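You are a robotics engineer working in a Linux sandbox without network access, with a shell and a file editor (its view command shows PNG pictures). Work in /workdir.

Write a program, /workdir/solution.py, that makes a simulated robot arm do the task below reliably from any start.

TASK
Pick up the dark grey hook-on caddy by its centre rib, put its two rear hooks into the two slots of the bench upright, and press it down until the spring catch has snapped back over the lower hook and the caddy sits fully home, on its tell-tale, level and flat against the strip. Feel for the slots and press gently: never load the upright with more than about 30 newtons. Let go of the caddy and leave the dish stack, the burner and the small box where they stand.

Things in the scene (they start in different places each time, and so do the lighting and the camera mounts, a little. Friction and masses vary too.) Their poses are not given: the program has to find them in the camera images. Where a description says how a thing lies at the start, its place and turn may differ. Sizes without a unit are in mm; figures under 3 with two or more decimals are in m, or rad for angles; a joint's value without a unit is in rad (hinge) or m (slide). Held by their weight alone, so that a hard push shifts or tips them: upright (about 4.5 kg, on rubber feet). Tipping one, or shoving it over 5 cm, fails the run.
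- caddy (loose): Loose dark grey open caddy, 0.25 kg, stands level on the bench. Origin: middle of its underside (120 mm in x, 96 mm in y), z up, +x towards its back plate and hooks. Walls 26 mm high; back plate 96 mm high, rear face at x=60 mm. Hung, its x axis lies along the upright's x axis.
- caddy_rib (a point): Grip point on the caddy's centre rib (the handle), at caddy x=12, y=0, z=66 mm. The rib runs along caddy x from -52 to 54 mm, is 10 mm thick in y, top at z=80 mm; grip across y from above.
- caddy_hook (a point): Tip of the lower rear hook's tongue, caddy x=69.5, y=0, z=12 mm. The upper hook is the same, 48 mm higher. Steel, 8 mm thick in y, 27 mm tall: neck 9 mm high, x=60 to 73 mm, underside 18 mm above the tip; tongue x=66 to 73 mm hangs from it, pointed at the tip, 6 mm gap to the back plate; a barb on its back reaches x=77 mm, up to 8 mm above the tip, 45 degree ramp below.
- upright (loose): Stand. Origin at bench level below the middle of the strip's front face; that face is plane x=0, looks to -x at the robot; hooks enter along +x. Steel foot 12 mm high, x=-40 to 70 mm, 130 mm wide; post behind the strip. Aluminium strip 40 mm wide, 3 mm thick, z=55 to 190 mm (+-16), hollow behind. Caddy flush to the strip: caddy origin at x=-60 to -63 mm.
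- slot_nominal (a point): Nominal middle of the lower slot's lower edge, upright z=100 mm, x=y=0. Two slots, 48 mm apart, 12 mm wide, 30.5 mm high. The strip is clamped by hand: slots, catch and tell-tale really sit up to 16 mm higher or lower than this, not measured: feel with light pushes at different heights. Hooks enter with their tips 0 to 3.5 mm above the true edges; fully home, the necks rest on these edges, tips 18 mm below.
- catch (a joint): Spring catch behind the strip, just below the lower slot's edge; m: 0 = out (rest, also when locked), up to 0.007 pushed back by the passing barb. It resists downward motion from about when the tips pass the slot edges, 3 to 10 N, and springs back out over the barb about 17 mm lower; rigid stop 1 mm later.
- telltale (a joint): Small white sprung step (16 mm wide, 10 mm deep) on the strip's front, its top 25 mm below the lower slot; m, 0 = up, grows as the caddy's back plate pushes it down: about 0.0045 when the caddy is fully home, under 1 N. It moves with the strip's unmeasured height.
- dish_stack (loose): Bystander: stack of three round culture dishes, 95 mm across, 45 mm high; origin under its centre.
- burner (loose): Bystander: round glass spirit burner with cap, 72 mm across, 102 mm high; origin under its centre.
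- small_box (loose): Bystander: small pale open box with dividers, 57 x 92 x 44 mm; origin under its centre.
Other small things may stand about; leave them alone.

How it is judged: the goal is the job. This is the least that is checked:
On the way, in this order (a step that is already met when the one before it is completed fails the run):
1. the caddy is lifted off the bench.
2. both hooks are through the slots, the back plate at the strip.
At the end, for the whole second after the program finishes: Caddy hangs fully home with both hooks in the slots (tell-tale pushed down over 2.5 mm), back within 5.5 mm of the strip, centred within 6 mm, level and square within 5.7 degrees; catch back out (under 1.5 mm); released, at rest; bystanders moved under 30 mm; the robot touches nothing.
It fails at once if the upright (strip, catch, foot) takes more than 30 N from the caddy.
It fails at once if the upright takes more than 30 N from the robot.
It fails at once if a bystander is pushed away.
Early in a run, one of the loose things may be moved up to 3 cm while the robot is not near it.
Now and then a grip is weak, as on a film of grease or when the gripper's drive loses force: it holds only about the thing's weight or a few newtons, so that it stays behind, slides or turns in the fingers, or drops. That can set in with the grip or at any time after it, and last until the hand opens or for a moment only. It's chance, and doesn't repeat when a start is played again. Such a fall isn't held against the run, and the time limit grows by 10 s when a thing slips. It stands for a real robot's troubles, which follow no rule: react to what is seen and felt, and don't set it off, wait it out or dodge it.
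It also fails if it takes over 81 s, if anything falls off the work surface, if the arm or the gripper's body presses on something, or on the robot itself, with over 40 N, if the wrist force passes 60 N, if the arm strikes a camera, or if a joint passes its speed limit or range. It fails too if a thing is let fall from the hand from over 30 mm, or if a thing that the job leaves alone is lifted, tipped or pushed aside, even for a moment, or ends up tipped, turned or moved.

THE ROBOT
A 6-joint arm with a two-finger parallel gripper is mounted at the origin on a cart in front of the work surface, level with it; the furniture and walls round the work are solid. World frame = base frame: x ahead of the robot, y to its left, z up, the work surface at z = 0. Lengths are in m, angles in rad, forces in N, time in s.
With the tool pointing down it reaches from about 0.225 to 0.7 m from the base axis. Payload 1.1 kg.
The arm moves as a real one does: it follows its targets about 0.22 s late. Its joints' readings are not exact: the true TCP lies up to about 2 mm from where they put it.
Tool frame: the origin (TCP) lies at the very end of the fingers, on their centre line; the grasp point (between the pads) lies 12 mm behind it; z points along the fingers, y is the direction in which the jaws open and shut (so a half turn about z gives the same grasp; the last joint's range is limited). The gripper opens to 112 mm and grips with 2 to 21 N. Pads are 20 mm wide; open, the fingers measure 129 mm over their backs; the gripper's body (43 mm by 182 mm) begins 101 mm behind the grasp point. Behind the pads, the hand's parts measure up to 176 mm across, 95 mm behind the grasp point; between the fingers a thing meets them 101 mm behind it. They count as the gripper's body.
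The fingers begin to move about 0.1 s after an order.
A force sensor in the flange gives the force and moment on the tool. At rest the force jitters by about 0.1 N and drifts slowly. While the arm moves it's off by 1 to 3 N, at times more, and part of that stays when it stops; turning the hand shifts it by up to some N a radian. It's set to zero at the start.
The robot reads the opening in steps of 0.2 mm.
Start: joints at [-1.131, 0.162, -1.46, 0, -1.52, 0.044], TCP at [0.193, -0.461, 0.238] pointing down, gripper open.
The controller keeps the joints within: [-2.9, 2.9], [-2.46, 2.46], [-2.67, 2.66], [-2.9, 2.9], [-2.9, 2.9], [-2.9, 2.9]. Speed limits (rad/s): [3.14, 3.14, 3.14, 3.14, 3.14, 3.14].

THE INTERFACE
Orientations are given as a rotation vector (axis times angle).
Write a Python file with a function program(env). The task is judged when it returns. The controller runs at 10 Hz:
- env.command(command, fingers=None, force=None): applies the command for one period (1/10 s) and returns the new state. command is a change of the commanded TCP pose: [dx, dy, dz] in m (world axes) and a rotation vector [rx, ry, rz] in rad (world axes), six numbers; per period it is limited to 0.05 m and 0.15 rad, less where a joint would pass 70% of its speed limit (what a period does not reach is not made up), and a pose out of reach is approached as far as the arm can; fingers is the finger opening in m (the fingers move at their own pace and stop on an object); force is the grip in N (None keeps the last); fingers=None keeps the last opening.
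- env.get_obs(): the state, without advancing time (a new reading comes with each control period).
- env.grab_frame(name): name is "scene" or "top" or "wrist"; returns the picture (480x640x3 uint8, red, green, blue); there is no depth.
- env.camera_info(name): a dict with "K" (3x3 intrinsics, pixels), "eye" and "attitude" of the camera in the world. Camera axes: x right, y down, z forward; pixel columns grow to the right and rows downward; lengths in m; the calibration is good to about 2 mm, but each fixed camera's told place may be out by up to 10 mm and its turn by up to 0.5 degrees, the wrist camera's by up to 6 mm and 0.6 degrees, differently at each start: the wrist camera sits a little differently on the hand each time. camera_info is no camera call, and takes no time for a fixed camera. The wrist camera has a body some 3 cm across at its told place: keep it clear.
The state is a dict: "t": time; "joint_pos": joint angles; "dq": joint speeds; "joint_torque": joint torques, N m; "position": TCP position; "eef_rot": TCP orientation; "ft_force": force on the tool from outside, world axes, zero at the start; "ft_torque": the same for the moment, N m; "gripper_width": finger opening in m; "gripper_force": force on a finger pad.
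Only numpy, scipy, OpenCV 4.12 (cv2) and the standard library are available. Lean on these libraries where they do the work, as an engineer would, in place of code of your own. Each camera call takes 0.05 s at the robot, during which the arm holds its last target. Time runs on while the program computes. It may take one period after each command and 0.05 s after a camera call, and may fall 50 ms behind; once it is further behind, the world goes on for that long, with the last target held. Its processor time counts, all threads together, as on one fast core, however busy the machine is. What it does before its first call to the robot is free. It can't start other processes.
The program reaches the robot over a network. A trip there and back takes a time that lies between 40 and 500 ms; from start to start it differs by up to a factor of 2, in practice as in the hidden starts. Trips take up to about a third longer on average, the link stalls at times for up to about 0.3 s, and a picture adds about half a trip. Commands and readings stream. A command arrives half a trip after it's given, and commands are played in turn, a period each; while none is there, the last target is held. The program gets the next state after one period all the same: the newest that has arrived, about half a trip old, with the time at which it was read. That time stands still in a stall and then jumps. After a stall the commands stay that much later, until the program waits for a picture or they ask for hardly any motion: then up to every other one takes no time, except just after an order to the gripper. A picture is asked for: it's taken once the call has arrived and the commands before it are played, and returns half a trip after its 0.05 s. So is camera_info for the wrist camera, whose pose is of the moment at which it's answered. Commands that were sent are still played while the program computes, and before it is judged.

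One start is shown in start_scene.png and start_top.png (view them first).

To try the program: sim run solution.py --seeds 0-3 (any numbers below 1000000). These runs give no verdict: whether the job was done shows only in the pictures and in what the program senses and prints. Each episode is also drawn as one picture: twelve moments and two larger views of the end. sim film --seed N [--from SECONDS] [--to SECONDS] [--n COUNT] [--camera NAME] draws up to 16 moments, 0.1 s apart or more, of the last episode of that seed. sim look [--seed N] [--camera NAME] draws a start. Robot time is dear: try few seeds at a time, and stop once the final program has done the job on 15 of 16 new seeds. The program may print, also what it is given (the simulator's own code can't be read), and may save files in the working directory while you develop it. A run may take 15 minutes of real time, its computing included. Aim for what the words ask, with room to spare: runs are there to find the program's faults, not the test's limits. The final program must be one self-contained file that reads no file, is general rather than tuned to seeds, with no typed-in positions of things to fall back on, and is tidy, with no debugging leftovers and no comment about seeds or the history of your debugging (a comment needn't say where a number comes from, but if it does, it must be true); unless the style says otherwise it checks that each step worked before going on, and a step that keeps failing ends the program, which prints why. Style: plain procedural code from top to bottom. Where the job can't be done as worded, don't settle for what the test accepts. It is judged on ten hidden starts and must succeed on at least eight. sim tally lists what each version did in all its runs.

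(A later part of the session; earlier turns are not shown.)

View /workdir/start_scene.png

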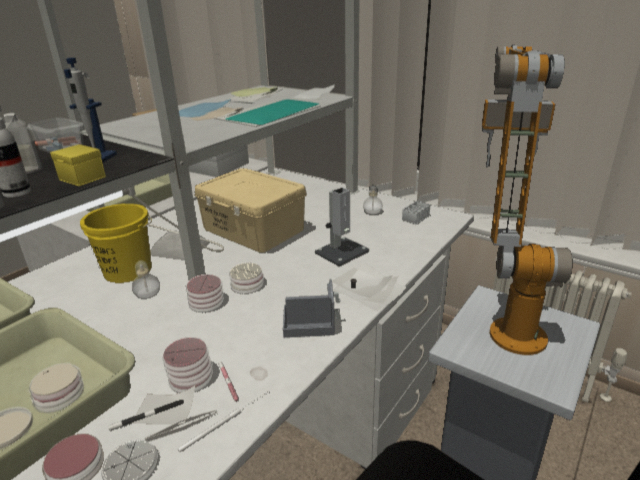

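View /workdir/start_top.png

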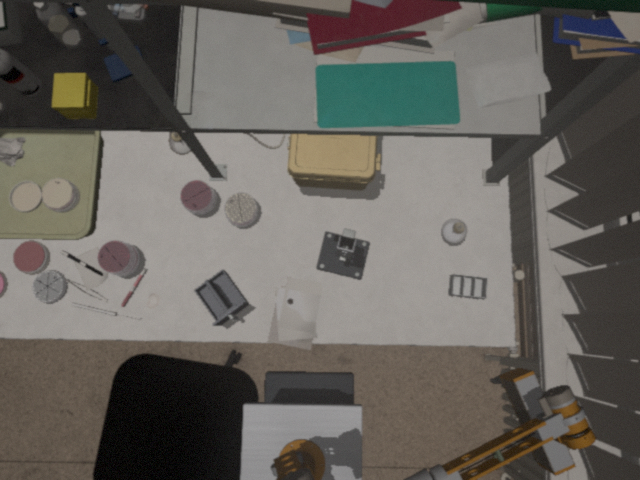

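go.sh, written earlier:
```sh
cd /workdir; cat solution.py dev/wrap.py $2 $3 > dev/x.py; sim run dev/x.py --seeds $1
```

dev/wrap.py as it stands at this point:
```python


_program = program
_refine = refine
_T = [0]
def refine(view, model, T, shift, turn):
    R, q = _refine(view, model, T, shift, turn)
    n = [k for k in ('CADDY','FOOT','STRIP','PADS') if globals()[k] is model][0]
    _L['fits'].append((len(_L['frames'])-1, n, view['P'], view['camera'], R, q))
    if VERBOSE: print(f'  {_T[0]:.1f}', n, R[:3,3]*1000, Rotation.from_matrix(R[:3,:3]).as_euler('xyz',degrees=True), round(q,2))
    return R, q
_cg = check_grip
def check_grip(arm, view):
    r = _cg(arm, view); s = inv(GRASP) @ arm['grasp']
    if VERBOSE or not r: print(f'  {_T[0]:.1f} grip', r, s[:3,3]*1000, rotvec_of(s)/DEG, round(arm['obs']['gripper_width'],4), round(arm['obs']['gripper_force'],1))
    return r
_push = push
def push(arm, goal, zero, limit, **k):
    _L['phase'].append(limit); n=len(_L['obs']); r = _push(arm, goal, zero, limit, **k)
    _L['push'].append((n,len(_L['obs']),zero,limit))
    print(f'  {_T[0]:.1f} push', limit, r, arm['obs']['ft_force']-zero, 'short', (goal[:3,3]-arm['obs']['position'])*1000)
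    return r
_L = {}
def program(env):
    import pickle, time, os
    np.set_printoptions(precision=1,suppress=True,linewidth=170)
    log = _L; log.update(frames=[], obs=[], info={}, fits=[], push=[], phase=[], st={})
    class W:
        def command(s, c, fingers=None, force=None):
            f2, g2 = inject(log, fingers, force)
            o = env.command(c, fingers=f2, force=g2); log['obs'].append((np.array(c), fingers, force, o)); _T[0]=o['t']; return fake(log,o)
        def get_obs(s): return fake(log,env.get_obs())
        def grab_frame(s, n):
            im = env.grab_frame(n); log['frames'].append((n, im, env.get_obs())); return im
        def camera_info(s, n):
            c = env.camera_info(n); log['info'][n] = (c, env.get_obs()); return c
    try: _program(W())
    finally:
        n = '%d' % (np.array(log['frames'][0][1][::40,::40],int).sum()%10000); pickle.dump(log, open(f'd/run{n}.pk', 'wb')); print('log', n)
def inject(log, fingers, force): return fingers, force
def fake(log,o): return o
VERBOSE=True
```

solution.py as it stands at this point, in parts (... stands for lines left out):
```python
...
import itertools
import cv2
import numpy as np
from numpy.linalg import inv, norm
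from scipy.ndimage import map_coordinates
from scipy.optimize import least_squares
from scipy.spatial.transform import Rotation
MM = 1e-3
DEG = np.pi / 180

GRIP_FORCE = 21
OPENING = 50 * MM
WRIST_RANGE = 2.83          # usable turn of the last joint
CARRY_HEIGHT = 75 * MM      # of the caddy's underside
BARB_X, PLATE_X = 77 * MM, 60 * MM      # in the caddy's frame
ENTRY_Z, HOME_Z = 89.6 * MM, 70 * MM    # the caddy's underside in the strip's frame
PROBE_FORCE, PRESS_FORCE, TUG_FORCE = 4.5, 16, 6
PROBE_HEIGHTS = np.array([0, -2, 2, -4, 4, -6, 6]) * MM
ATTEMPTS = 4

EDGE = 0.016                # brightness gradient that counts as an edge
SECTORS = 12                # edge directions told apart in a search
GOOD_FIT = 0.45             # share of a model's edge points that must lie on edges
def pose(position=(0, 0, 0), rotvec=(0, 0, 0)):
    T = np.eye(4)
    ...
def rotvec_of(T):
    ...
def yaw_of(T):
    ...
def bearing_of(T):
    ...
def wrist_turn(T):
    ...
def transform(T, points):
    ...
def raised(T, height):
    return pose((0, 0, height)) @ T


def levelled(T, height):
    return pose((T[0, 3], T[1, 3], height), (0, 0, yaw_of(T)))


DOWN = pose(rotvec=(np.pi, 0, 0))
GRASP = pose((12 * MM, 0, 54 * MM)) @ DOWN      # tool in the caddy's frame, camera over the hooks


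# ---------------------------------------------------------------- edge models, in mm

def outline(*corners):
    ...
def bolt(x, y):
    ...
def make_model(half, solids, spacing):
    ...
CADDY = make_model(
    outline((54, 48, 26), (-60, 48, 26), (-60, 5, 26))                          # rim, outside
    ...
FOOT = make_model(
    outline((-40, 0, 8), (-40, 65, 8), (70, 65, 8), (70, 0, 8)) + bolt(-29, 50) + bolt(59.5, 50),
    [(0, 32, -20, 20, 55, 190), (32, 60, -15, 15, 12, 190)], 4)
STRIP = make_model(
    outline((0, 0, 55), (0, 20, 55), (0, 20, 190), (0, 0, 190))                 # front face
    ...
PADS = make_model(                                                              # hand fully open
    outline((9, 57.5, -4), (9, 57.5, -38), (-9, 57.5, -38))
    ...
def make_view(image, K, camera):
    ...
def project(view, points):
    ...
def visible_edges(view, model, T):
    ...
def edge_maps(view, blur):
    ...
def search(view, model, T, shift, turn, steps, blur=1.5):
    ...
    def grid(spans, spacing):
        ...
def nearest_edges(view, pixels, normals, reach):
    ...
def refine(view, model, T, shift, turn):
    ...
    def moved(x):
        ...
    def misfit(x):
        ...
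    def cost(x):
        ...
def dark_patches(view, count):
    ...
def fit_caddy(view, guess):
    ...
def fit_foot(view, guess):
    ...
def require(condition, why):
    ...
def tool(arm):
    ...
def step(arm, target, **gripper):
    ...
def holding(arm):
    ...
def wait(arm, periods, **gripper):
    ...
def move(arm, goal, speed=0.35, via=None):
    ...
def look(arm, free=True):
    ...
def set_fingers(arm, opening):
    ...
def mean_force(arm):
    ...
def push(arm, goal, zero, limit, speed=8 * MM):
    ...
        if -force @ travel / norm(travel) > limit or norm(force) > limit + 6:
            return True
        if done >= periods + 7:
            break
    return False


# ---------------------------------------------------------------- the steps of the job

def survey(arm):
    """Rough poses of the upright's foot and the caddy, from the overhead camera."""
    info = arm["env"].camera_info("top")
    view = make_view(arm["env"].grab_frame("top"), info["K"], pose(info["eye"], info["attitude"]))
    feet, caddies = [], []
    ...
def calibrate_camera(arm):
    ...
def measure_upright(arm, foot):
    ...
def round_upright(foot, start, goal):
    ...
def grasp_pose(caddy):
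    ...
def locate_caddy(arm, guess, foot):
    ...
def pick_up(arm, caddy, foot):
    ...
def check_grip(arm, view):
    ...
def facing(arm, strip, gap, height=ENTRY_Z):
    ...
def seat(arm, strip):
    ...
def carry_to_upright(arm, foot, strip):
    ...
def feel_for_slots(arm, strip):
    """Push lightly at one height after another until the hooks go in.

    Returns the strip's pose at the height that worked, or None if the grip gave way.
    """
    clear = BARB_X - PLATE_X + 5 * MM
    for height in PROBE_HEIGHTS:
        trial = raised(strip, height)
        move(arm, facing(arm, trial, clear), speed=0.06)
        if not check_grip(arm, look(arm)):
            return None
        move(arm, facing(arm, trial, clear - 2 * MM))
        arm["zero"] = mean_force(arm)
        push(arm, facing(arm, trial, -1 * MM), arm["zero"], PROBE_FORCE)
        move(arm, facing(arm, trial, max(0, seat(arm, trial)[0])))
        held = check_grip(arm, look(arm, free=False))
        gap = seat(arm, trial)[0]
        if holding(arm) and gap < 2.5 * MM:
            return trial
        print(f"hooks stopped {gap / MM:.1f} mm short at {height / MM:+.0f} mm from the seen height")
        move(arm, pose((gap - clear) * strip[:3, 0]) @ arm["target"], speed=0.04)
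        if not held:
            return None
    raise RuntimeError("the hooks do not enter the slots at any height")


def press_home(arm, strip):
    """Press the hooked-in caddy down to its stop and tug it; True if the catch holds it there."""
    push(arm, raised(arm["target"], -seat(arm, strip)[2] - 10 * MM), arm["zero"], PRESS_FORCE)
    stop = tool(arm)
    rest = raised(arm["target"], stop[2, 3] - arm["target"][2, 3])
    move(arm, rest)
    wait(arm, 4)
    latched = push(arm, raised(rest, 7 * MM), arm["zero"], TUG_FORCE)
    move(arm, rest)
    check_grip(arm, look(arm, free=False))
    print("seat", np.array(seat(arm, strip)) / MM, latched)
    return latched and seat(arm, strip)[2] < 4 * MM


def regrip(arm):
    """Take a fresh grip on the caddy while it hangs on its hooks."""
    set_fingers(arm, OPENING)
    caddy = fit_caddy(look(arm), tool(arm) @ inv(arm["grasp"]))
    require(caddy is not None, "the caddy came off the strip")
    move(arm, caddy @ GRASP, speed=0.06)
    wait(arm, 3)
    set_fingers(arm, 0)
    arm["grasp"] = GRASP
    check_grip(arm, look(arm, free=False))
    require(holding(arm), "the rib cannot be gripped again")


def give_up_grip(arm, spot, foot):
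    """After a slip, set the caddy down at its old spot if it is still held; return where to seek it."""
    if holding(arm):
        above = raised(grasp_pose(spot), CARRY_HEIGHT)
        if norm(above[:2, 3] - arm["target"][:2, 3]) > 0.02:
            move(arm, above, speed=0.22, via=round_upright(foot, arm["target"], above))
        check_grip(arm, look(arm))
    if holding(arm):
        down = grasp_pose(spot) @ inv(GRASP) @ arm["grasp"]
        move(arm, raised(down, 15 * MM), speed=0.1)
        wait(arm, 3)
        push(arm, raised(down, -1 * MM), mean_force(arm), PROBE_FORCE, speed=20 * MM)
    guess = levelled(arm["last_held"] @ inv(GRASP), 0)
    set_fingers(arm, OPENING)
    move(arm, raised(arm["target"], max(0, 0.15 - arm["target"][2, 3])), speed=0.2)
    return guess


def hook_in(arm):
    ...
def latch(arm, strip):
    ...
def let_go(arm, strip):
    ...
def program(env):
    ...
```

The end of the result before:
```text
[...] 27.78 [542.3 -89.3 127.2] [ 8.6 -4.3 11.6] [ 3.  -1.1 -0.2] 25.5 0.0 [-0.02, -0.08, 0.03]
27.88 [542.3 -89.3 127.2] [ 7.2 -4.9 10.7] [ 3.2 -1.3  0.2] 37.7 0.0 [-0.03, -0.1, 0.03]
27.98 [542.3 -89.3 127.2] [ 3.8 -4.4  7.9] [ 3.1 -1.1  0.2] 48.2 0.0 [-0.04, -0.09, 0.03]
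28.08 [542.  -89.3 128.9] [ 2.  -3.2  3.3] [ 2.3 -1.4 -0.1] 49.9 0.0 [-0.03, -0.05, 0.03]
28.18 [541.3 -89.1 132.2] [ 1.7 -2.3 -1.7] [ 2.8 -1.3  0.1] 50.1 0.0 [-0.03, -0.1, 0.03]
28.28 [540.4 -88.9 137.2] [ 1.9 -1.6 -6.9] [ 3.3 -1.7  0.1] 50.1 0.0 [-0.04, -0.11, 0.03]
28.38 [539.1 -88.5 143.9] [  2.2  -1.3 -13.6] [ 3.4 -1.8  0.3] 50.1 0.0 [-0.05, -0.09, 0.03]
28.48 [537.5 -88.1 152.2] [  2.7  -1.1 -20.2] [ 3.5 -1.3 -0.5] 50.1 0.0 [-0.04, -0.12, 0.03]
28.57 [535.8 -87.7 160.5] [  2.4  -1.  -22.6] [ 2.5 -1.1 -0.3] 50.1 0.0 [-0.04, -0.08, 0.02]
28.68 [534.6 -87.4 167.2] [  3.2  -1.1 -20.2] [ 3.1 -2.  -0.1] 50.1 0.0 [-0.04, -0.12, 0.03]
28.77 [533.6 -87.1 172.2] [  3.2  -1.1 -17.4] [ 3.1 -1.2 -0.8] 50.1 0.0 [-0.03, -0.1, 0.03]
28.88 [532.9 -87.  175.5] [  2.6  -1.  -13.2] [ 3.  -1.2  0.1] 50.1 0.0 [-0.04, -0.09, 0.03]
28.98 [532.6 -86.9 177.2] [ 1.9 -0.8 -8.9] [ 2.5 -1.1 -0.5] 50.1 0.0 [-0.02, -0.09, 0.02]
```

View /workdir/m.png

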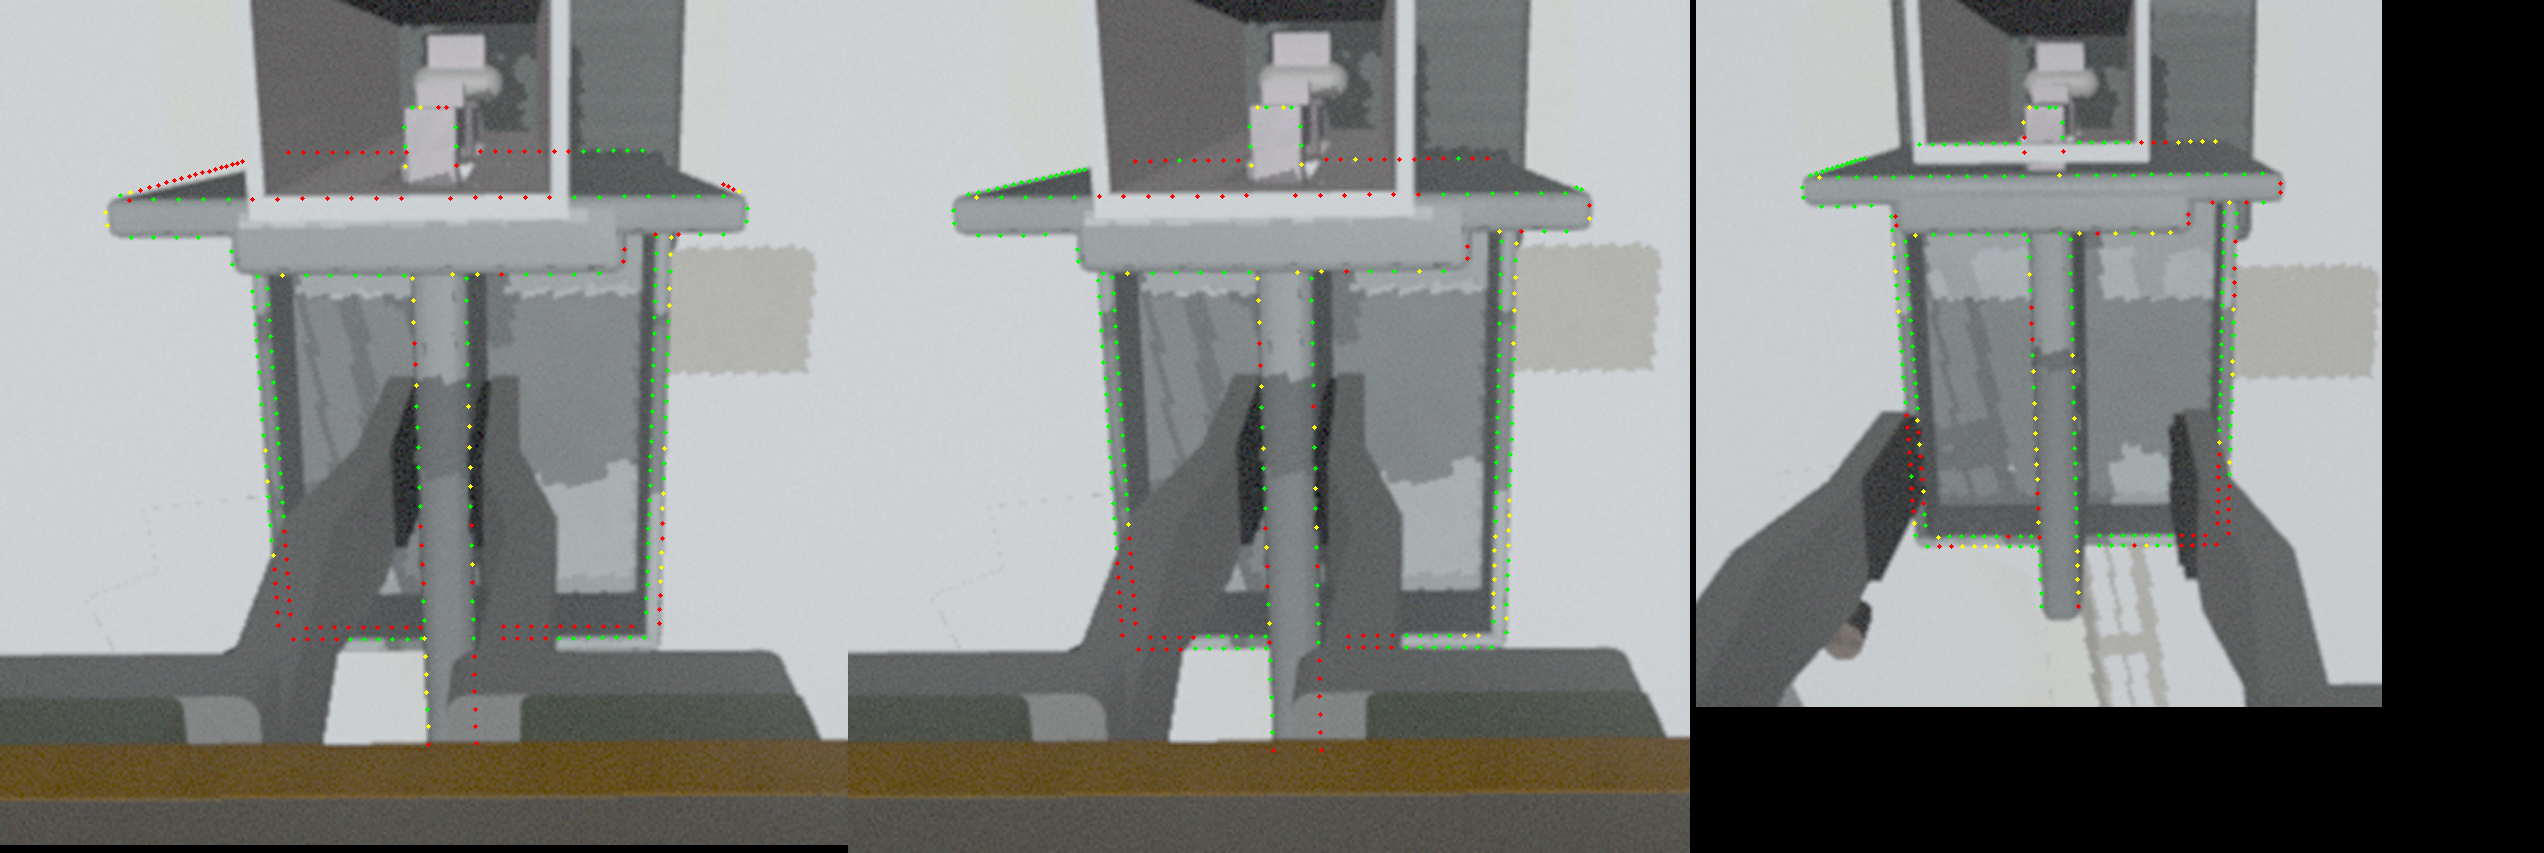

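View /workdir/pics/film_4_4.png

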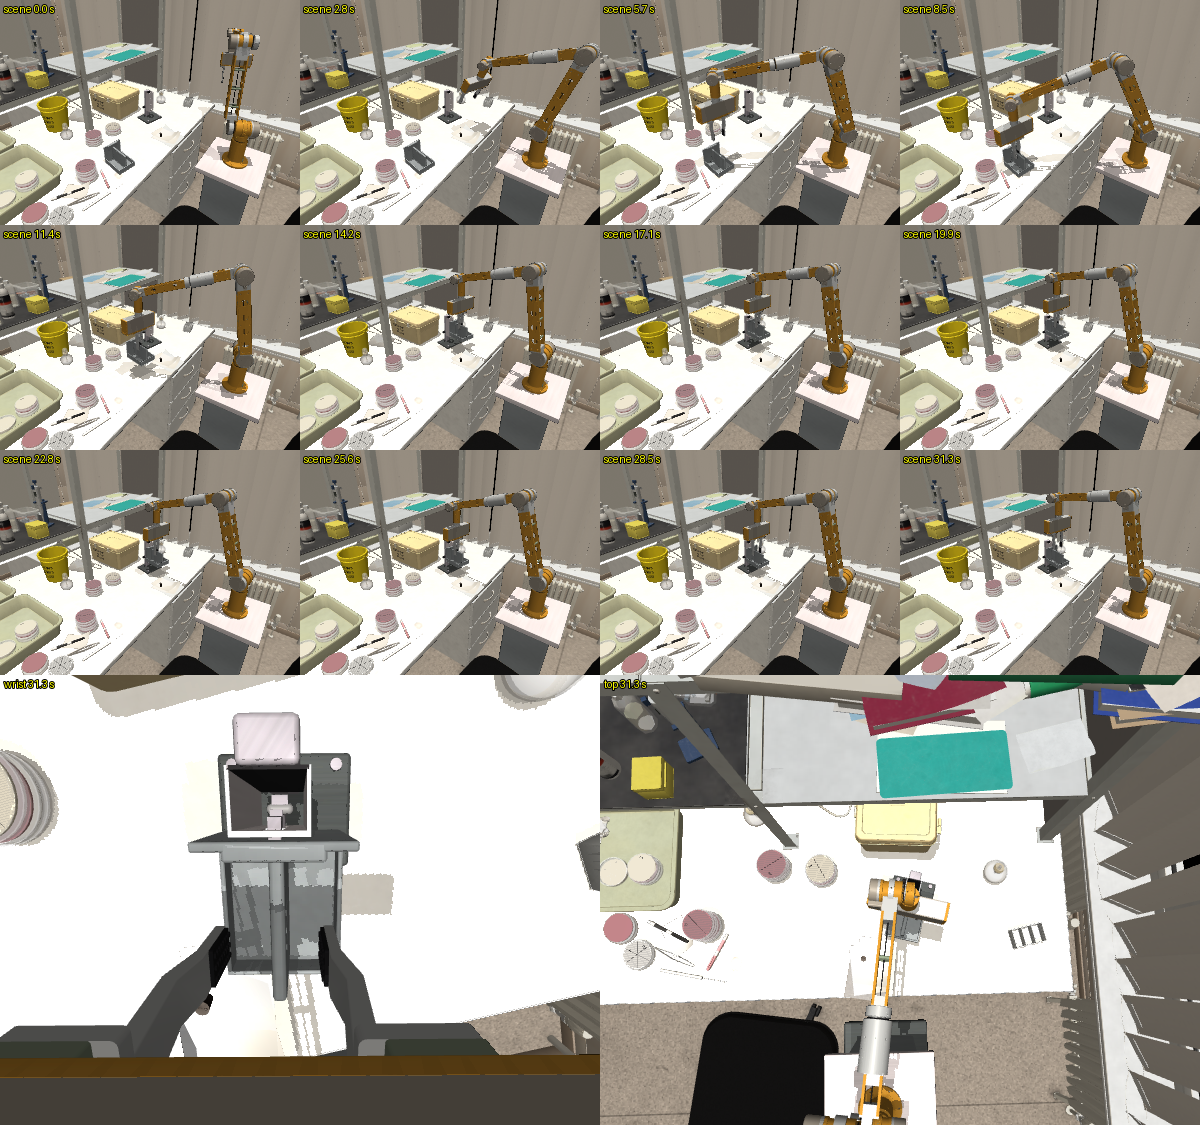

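```bash
cd /workdir; python3 - <<'E'
s=open('solution.py').read()
a=s.index("def push(");b=s.index("# ---------------------------------------------------------------- the steps")
s=s[:a]+'''def give(force):
    """How far to yield to a force in one period."""
    return 0.04 * MM * force * max(0, 1 - 2 / (norm(force) + 1e-9))


def push(arm, direction, distance, limit, beyond=0, speed=7 * MM):
    """Creep along a direction, yielding sideways; True if something stops the tool.

    Over the first `distance` of its travel the tool stops at a resistance of `limit`, after that at a
    light touch. Since the arm is springy, its target may go on by up to `beyond`.
    """
    start = tool(arm)[:3, 3]
    periods = int(10 * (distance + beyond) / speed) + 1
    done, last_time = 0, None
    for _ in range(2 * periods + 30):
        force = arm["obs"]["ft_force"] - arm["zero"]
        arrived = (arm["obs"]["position"] - start) @ direction > distance
        if -force @ direction > (PROBE_FORCE if arrived else limit) or norm(force) > limit + 4:
            return True
        if done >= periods + 8:
            break
        change = np.zeros(3)
        if arm["obs"]["t"] != last_time:        # go no further while the link is stalled
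            done += 1
            change = give(force - (force @ direction) * direction)
            if done <= periods:
                change += direction * (distance + beyond) / periods
        last_time = arm["obs"]["t"]
        step(arm, pose(change) @ arm["target"])
    return False


def relax(arm):
    """Yield until the hand no longer strains against what it holds."""
    move(arm, pose(arm["obs"]["position"] - arm["target"][:3, 3]) @ arm["target"])
    wait(arm, 4)
    for _ in range(20):
        force = arm["obs"]["ft_force"] - arm["zero"]
        if norm(force) < 3:
            break
        step(arm, pose(give(force)) @ arm["target"])


'''+s[b:]
s=s.replace('''        push(arm, facing(arm, trial, -1 * MM), arm["zero"], PROBE_FORCE)
        move(arm, facing(arm, trial, max(0, seat(arm, trial)[0])))
''','''        push(arm, trial[:3, 0], clear - 2 * MM, PROBE_FORCE, beyond=0.5 * MM)
        move(arm, facing(arm, trial, max(0, seat(arm, trial)[0]) + 1 * MM))
''').replace("gap < 2.5 * MM","gap < 2.8 * MM")
a=s.index("    push(arm, raised(arm[\"target\"], -seat");b=s.index("def regrip")
s=s[:a]+'''    push(arm, -UP, max(0, seat(arm, strip)[2]), PRESS_FORCE, beyond=12 * MM)
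    relax(arm)
    caught = push(arm, UP, 8 * MM, TUG_FORCE)
    check_grip(arm, look(arm, free=False))
    print("seat", np.array(seat(arm, strip)) / MM, caught)
    at_home = seat(arm, strip)[2] < 3.5 * MM
    relax(arm)
    return caught and at_home


'''+s[b:]
s=s.replace('''        push(arm, raised(down, -1 * MM), mean_force(arm), PROBE_FORCE, speed=20 * MM)
''','''        arm["zero"] = mean_force(arm)
        push(arm, -UP, 16 * MM, PROBE_FORCE, speed=20 * MM)
''')
s=s.replace("DOWN = pose(","UP = np.array([0.0, 0.0, 1.0])\nDOWN = pose(",1).replace("4.5, 16, 6","4.5, 15, 6")
open('solution.py','w').write(s)
w=open('dev/wrap.py').read()
a=w.index("def push(");b=w.index("_L = {}")
w=w[:a]+'''def push(arm, d, dist, limit, **k):
    _L['phase'].append(limit); n=len(_L['obs']); p0=arm['obs']['position']; r = _push(arm, d, dist, limit, **k)
    _L['push'].append((n,len(_L['obs']),arm['zero'],limit)); _L['st']['zero']=arm['zero']
    F=np.array([o[3]['ft_force'] for o in _L['obs'][n:]] or [arm['zero']])-arm['zero']
    print(f'  {_T[0]:.1f} push', limit, r, 'end', arm['obs']['ft_force']-arm['zero'], 'peak',F[norm(F,axis=1).argmax()], f'went {(arm["obs"]["position"]-p0)@d*1000:.1f} of {dist*1000:.1f}')
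    return r
'''+w[b:]
w=w.replace("VERBOSE=True","VERBOSE=False").replace("    _L['fits'].append","    if q<.62 and not VERBOSE: print(f'  {_T[0]:.1f} low fit',n,round(q,2))\n    _L['fits'].append")
open('dev/wrap.py','w').write(w)
E
echo "VERBOSE=True" > dev/v.py; sh dev/go.sh 0-2 dev/v.py
```

```text
seed 0: ran (65.13 s, 3.15 s of it while the program computed)
  peaks (forces smoothed over 0.04 s; joint_speed as a share of its limit): {'wrist_N': 11.21, 'joint_speed': 0.36}
  printed:
      0.0 PADS [-2.6  1.5 -2.4] [ 0.  -0.  -0.2] 0.92
      2.9 FOOT [ 611.1 -236.2    0.7] [ -0.   -0.1 -16.2] 0.94
      2.9 STRIP [ 610.9 -236.6   10.8] [  0.1   0.  -16.5] 0.81
      7.5 CADDY [494.  355.1  -1.5] [   0.7    0.2 -160.8] 0.74
      11.6 CADDY [493.7 354.1  73.4] [   0.3    0.3 -161.7] 0.78
      11.6 grip True [-0.5  0.5 -1.6] [-0.3  0.3  0.1] 0.0098 21.0
      15.6 CADDY [ 493.4 -201.8  101. ] [  0.    0.1 -16.4] 0.72
      15.6 grip True [-0.5  0.5 -1.4] [-0.3  0.4  0.1] 0.0098 21.0
      15.6 FOOT [ 611.3 -236.6    0.5] [  0.    0.  -16.5] 0.95
      15.6 STRIP [ 610.9 -237.4   11. ] [  0.2  -0.  -16.6] 0.9
      17.5 CADDY [ 532.8 -214.3  100.5] [ -0.1  -0.1 -16.6] 0.74
      17.5 grip True [-0.5  0.4 -1.3] [-0.3  0.4  0.1] 0.0098 21.0
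      22.0 push 4.5 False end [-3.5  1.8  0.8] peak [-3.5  1.8  0.8] went 19.6 of 20.0
      22.7 CADDY [ 552.8 -220.1   99.7] [  0.    0.1 -16.4] 0.64
      22.7 CADDY [ 552.8 -220.1   99.7] [  0.    0.1 -16.4] 0.64
      22.7 grip True [-0.4  0.5 -1.5] [-0.3  0.3  0.3] 0.0098 21.0
      27.2 push 15 True end [-3.9  1.7  8.2] peak [-3.9  1.7  8.2] went 21.2 of 18.6
      30.4 push 6 True end [ 4.8 -1.4 -7.6] peak [ 4.8 -1.4 -7.6] went 3.5 of 8.0
      30.9 CADDY [ 550.6 -219.    90.3] [  0.    0.  -16.4] 0.65
      30.9 CADDY [ 550.6 -219.    90.3] [  0.    0.  -16.4] 0.65
      30.9 grip True [-0.4  0.5 -1.5] [-0.3  0.5  0.1] 0.0098 21.0
    seat [3.  0.6 9.3] True
    the catch has not locked: gripping again
      33.0 CADDY [ 550.1 -217.8   85.6] [  1.8   0.2 -16.5] 0.35
      33.0 CADDY [ 552.1 -219.8   76.7] [  0.3  -1.8 -16.6] 0.59
      35.4 CADDY [ 552.2 -219.4   76.7] [  0.5  -1.6 -16.6] 0.66
      35.4 grip True [-1.8  0.6  2.8] [-0.2 -0.  -0. ] 0.0098 21.0
      35.9 push 15 True end [-0.7  0.7  4.6] peak [-0.7  0.7  4.6] went 0.1 of 0.0
      40.5 push 6 False end [ 4.8 -1.5 -2.5] peak [ 7.3 -2.1 -2.6] went 3.7 of 8.0
      41.0 CADDY [ 552.5 -218.7   83.9] [  0.8  -1.1 -16.8] 0.46
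      41.0 CADDY [ 549.9 -218.    84. ] [  0.7   1.6 -16.5] 0.67
      41.0 grip True [-1.4  0.5  2.9] [-0.3  2.7 -0. ] 0.0098 21.0
    seat [2.5 0.6 1.3] False
    the catch has not locked: gripping again
      43.1 CADDY [ 549.6 -217.9   81.7] [  1.3   0.5 -16.2] 0.34
      43.1 CADDY [ 552.1 -219.9   76.7] [  0.1  -1.7 -15.8] 0.65
      45.0 CADDY [ 552.2 -219.6   77. ] [  0.2  -1.7 -15.9] 0.68
      45.0 grip True [-0.1  0.5  0.5] [-0.1 -0.1 -0.1] 0.0098 21.0
      45.7 push 15 True end [-4.1  1.   5.2] peak [-4.1  1.   5.2] went 0.2 of 0.0
      48.8 push 6 True end [ 5.2 -1.3 -6.1] peak [ 5.2 -1.3 -6.1] went 4.3 of 8.0
      49.3 CADDY [ 550.1 -218.    86.2] [  0.5  -0.1 -15.7] 0.68
      49.3 grip True [0.2 0.5 0.3] [-0.3  1.6 -0.1] 0.0098 21.0
    seat [3.8 1.7 5.3] True
    the catch has not locked: gripping again
      51.0 CADDY [ 550.6 -218.9   92. ] [  0.8  -0.1 -15.9] 0.32
      51.0 CADDY [ 552.4 -218.6   76.8] [  0.2  -1.7 -15.9] 0.65
      53.0 CADDY [ 552.6 -218.2   76.9] [  0.5  -1.8 -16.2] 0.62
      53.0 CADDY [ 552.6 -218.2   76.9] [  0.5  -1.8 -16.2] 0.62
      53.0 grip True [-0.4  0.5  2.6] [-0.3 -0.4 -0.2] 0.0098 21.0
      53.9 push 15 True end [-1.6 -0.5  5.8] peak [-1.6 -0.5  5.8] went 0.3 of 0.0
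      58.0 push 6 True end [ 7.5 -3.9 -6.4] peak [ 7.5 -3.9 -6.4] went 4.2 of 8.0
      58.5 CADDY [ 550.2 -217.3   81.4] [  0.6   0.  -16.3] 0.64
      58.5 CADDY [ 550.2 -217.3   81.4] [  0.6   0.  -16.3] 0.65
      58.5 grip True [-0.3  0.4  2.6] [-0.2  1.2 -0.2] 0.0098 21.0
    seat [3.9 1.8 0.4] True
      63.5 CADDY [ 550.4 -217.2   77.8] [  0.   -0.3 -16.5] 0.61
      63.5 CADDY [ 553.1 -218.1   77.1] [ -0.   -2.  -16.5] 0.74
    hung [-60.9   2.1  66.1] [-0.  -2.   0.1]
    the caddy hangs at home, locked by the catch
    log 2332
seed 1: ran (63.99 s, 1.89 s of it while the program computed)
  peaks (forces smoothed over 0.04 s; joint_speed as a share of its limit): {'wrist_N': 10.75, 'joint_speed': 0.66}
  printed:
      0.0 PADS [-1.7 -4.2 -1.6] [ 0.  -0.  -0.2] 0.92
      3.4 FOOT [ 620.5 -133.1   -0.2] [ 0.   0.  15.7] 0.78
      3.4 STRIP [ 619.9 -133.2   -5.8] [-0.1  0.  15.9] 0.77
      6.9 CADDY [476.8 181.   -1.1] [  -0.1    0.3 -113.2] 0.8
      11.0 CADDY [477.5 181.3  73. ] [   0.     0.3 -113.2] 0.79
      11.0 grip True [ 0.5  0.6 -1.9] [-0.1  0.4  0. ] 0.0098 21.0
      13.9 CADDY [ 501.2 -166.    84.4] [ 0.1  0.1 15.9] 0.75
      13.9 grip True [ 0.5  0.6 -1.8] [-0.1  0.4 -0. ] 0.0098 21.0
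      13.9 FOOT [ 620.2 -133.3    0.9] [-0.  -0.  15.8] 1.0
      13.9 STRIP [ 620.3 -133.3   -5.6] [-0.  -0.  15.8] 0.85
      15.8 CADDY [ 542.6 -156.7   83.8] [-0.1 -0.2 15.8] 0.76
      15.8 grip True [ 0.5  0.6 -1.8] [-0.1  0.4 -0. ] 0.0098 21.0
      20.1 push 4.5 True end [-4.8 -0.9  0.3] peak [-4.8 -0.9  0.3] went 19.4 of 20.0
      20.8 CADDY [ 561.5 -150.6   83.3] [-0.1  0.2 15.8] 0.67
      20.8 grip True [ 0.6  0.6 -1.8] [-0.1  0.3  0. ] 0.0098 21.0
      24.8 push 15 True end [-2.8  0.4  6.2] peak [-2.8  0.4  6.2] went 21.0 of 18.7
      28.1 push 6 True end [ 1.8 -0.3 -6.6] peak [ 1.8 -0.3 -6.6] went 5.3 of 8.0
      28.6 CADDY [ 558.7 -152.7   76.6] [-0.2  1.6 15.9] 0.69
      28.6 grip True [ 0.9  0.6 -1.7] [-0.1  2.3  0.1] 0.0098 21.0
    seat [ 3.1 -1.6 10.5] True
    the catch has not locked: gripping again
      30.3 CADDY [ 557.4 -151.6   70.5] [ 1.6  2.1 16.1] 0.32
      30.3 CADDY [ 561.5 -152.2   60.7] [-0.2 -1.9 16.2] 0.68
      32.6 CADDY [ 561.5 -151.8   60.8] [-0.1 -1.9 16. ] 0.69
      32.6 grip True [-1.3  0.5  0.6] [-0.1 -0.1 -0. ] 0.01 10.6
      35.3 push 15 False end [ 0.8 -1.7  3.6] peak [ 0.6 -1.4  4.4] went 12.0 of 0.0
      38.8 push 6 False end [1.2 1.  1.2] peak [ 0.7 -0.9  2.2] went 9.4 of 8.0
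      39.3 CADDY [ 561.1 -151.2   61. ] [-0.1 -1.7 16.2] 0.66
      39.3 grip True [-1.2  0.6  4.4] [-0.1  0.1  0.1] 0.01 10.6
    seat [ 3.4 -0.5 -1.7] False
    the catch has not locked: gripping again
      41.1 CADDY [ 561.4 -151.7   61. ] [-0.2 -1.8 16.1] 0.68
      42.9 CADDY [ 561.2 -151.    60.9] [-0.2 -1.8 15.7] 0.65
      42.9 grip True [-0.2  0.6  0.3] [ 0.1 -0.  -0. ] 0.0098 21.0
      43.5 push 15 True end [-1.3  0.5  4.7] peak [-1.3  0.5  4.7] went 0.1 of 0.0
      46.9 push 6 True end [ 5.   1.9 -6.2] peak [ 5.   1.9 -6.2] went 4.2 of 8.0
      47.4 CADDY [ 559.1 -152.9   71.1] [-0.1 -0.1 16.1] 0.73
      47.4 grip True [0.  0.6 0.2] [-0.1  1.7  0.1] 0.0098 21.0
    seat [ 4.3 -1.7  6.7] True
    the catch has not locked: gripping again
      49.1 CADDY [ 557.6 -155.6   69.2] [-0.3  0.4 15.9] 0.27
      49.1 CADDY [ 561.4 -152.    60.9] [-0.1 -1.9 16.2] 0.69
      51.3 CADDY [ 560.6 -149.3   60.9] [-0.1 -1.7 16. ] 0.7
      51.3 grip True [1.4 0.6 1.1] [ 0.1  0.1 -0.1] 0.0098 21.0
      51.9 push 15 True end [ 0.3 -0.2  5.6] peak [ 0.3 -0.2  5.6] went 0.1 of 0.0
      56.5 push 6 False end [ 3.3 -4.6 -4.2] peak [ 3.9 -5.8 -4.4] went 3.0 of 8.0
      57.0 CADDY [ 558.3 -148.5   64.2] [-0.1 -0.4 16. ] 0.72
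      57.0 grip True [1.6 0.4 1. ] [ 0.4  0.7 -0.6] 0.01 21.1
    seat [4.1 2.6 0.2] False
    the catch has not locked: gripping again
      60.7 CADDY [ 558.4 -148.1   62.5] [ 0.  -0.6 15.3] 0.57
      60.7 CADDY [ 560.1 -147.8   60.7] [-0.2 -1.8 15.4] 0.69
      62.5 CADDY [ 560.1 -147.5   60.6] [-0.3 -1.8 15.3] 0.69
      62.5 grip True [ 0.3  0.6 -0.2] [ 0.1  0.  -0.1] 0.0098 21.0
    stopped: the catch does not lock
    log 7274
seed 2: ran (46.48 s, 1.14 s of it while the program computed)
  peaks (forces smoothed over 0.04 s; joint_speed as a share of its limit): {'wrist_N': 10.94, 'joint_speed': 0.62}
  printed:
      0.0 PADS [-3.5  0.7  0.4] [-0.  -0.   0.2] 0.94
      2.8 FOOT [ 529.1 -190.8    0.5] [ -0.1  -0.1 -13.8] 0.89
      2.8 STRIP [ 529.3 -190.7    3.7] [ -0.3  -0.1 -13.9] 0.78
      6.2 CADDY [499.  226.7  -2.4] [   0.4    0.  -137.8] 0.86
      10.4 CADDY [499.  227.1  73.2] [  -0.5    0.7 -137.9] 0.8
      10.4 grip True [-0.1  0.3 -1.8] [ 0.5  0.8 -0.1] 0.0098 21.0
      13.3 CADDY [ 410.3 -160.7   94. ] [  0.2   0.1 -13.9] 0.8
      13.3 grip True [-0.1  0.4 -1.8] [ 0.3  0.8 -0. ] 0.0098 21.0
      13.3 FOOT [ 529.6 -190.4    0.6] [ -0.    0.  -13.8] 0.97
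      13.3 STRIP [ 529.8 -189.8    3.8] [ -0.1  -0.2 -13.7] 0.88
      15.2 CADDY [ 450.7 -170.6   93.1] [  0.   -0.1 -13.7] 0.81
      15.2 grip True [-0.1  0.4 -1.8] [ 0.3  0.7 -0. ] 0.0098 21.0
      19.7 push 4.5 True end [-4.9  1.3  0.7] peak [-4.9  1.3  0.7] went 19.1 of 20.0
      20.4 CADDY [ 470.3 -175.4   92.8] [ -0.    0.  -13.7] 0.72
      20.4 grip True [ 0.4  0.4 -1.9] [ 0.3  0.6 -0. ] 0.0098 21.0
      24.4 push 15 True end [ 0.3 -0.1  9.7] peak [ 0.3 -0.1  9.7] went 19.1 of 18.9
      28.1 push 6 False end [ 0.6 -0.4 -0.4] peak [-3.1 -0.1  2. ] went 8.8 of 8.0
      28.6 CADDY [ 473.1 -177.8   83.4] [ -1.7  -0.5 -14. ] 0.34
      28.6 CADDY [ 469.1 -175.    88.7] [  0.   -1.  -13.7] 0.73
      28.6 grip False [5.5 0.4 5.8] [ 0.3 -0.2 -0. ] 0.0098 21.0
    seat [ 3.4 -0.  15.8] False
    the catch has not locked: gripping again
      30.6 CADDY [ 467.6 -175.    84.3] [ -0.1  -0.6 -13.7] 0.73
      32.7 CADDY [ 467.8 -174.7   84.4] [ -0.3  -0.6 -13.8] 0.78
      32.7 grip True [-1.7  0.4  2.3] [ 0.2 -0.2 -0. ] 0.0098 21.0
      35.7 push 15 True end [ 0.3 -0.3  5.8] peak [ 0.3 -0.3  5.8] went 13.6 of 11.2
      39.7 push 6 True end [ 7.4 -3.2 -6.3] peak [ 7.4 -3.2 -6.3] went 3.7 of 8.0
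      40.2 CADDY [ 467.4 -173.5   74.3] [ -0.3  -0.  -13.8] 0.71
      40.2 grip True [-1.8  0.4  2.3] [ 0.3 -0.1 -0.1] 0.0098 21.0
    seat [4.5 1.3 0.4] True
      44.9 CADDY [ 468.7 -173.8   71.4] [ -0.6  -0.9 -13.8] 0.69
    hung [-63.2   1.1  67.6] [-0.6 -0.9 -0.1]
    the caddy hangs at home, locked by the catch
    log 4286
seed 0 drawn, picture: /workdir/pics/film_7_0.png
seed 1 drawn, picture: /workdir/pics/film_7_1.png
seed 2 drawn, picture: /workdir/pics/film_7_2.png
3 run
```

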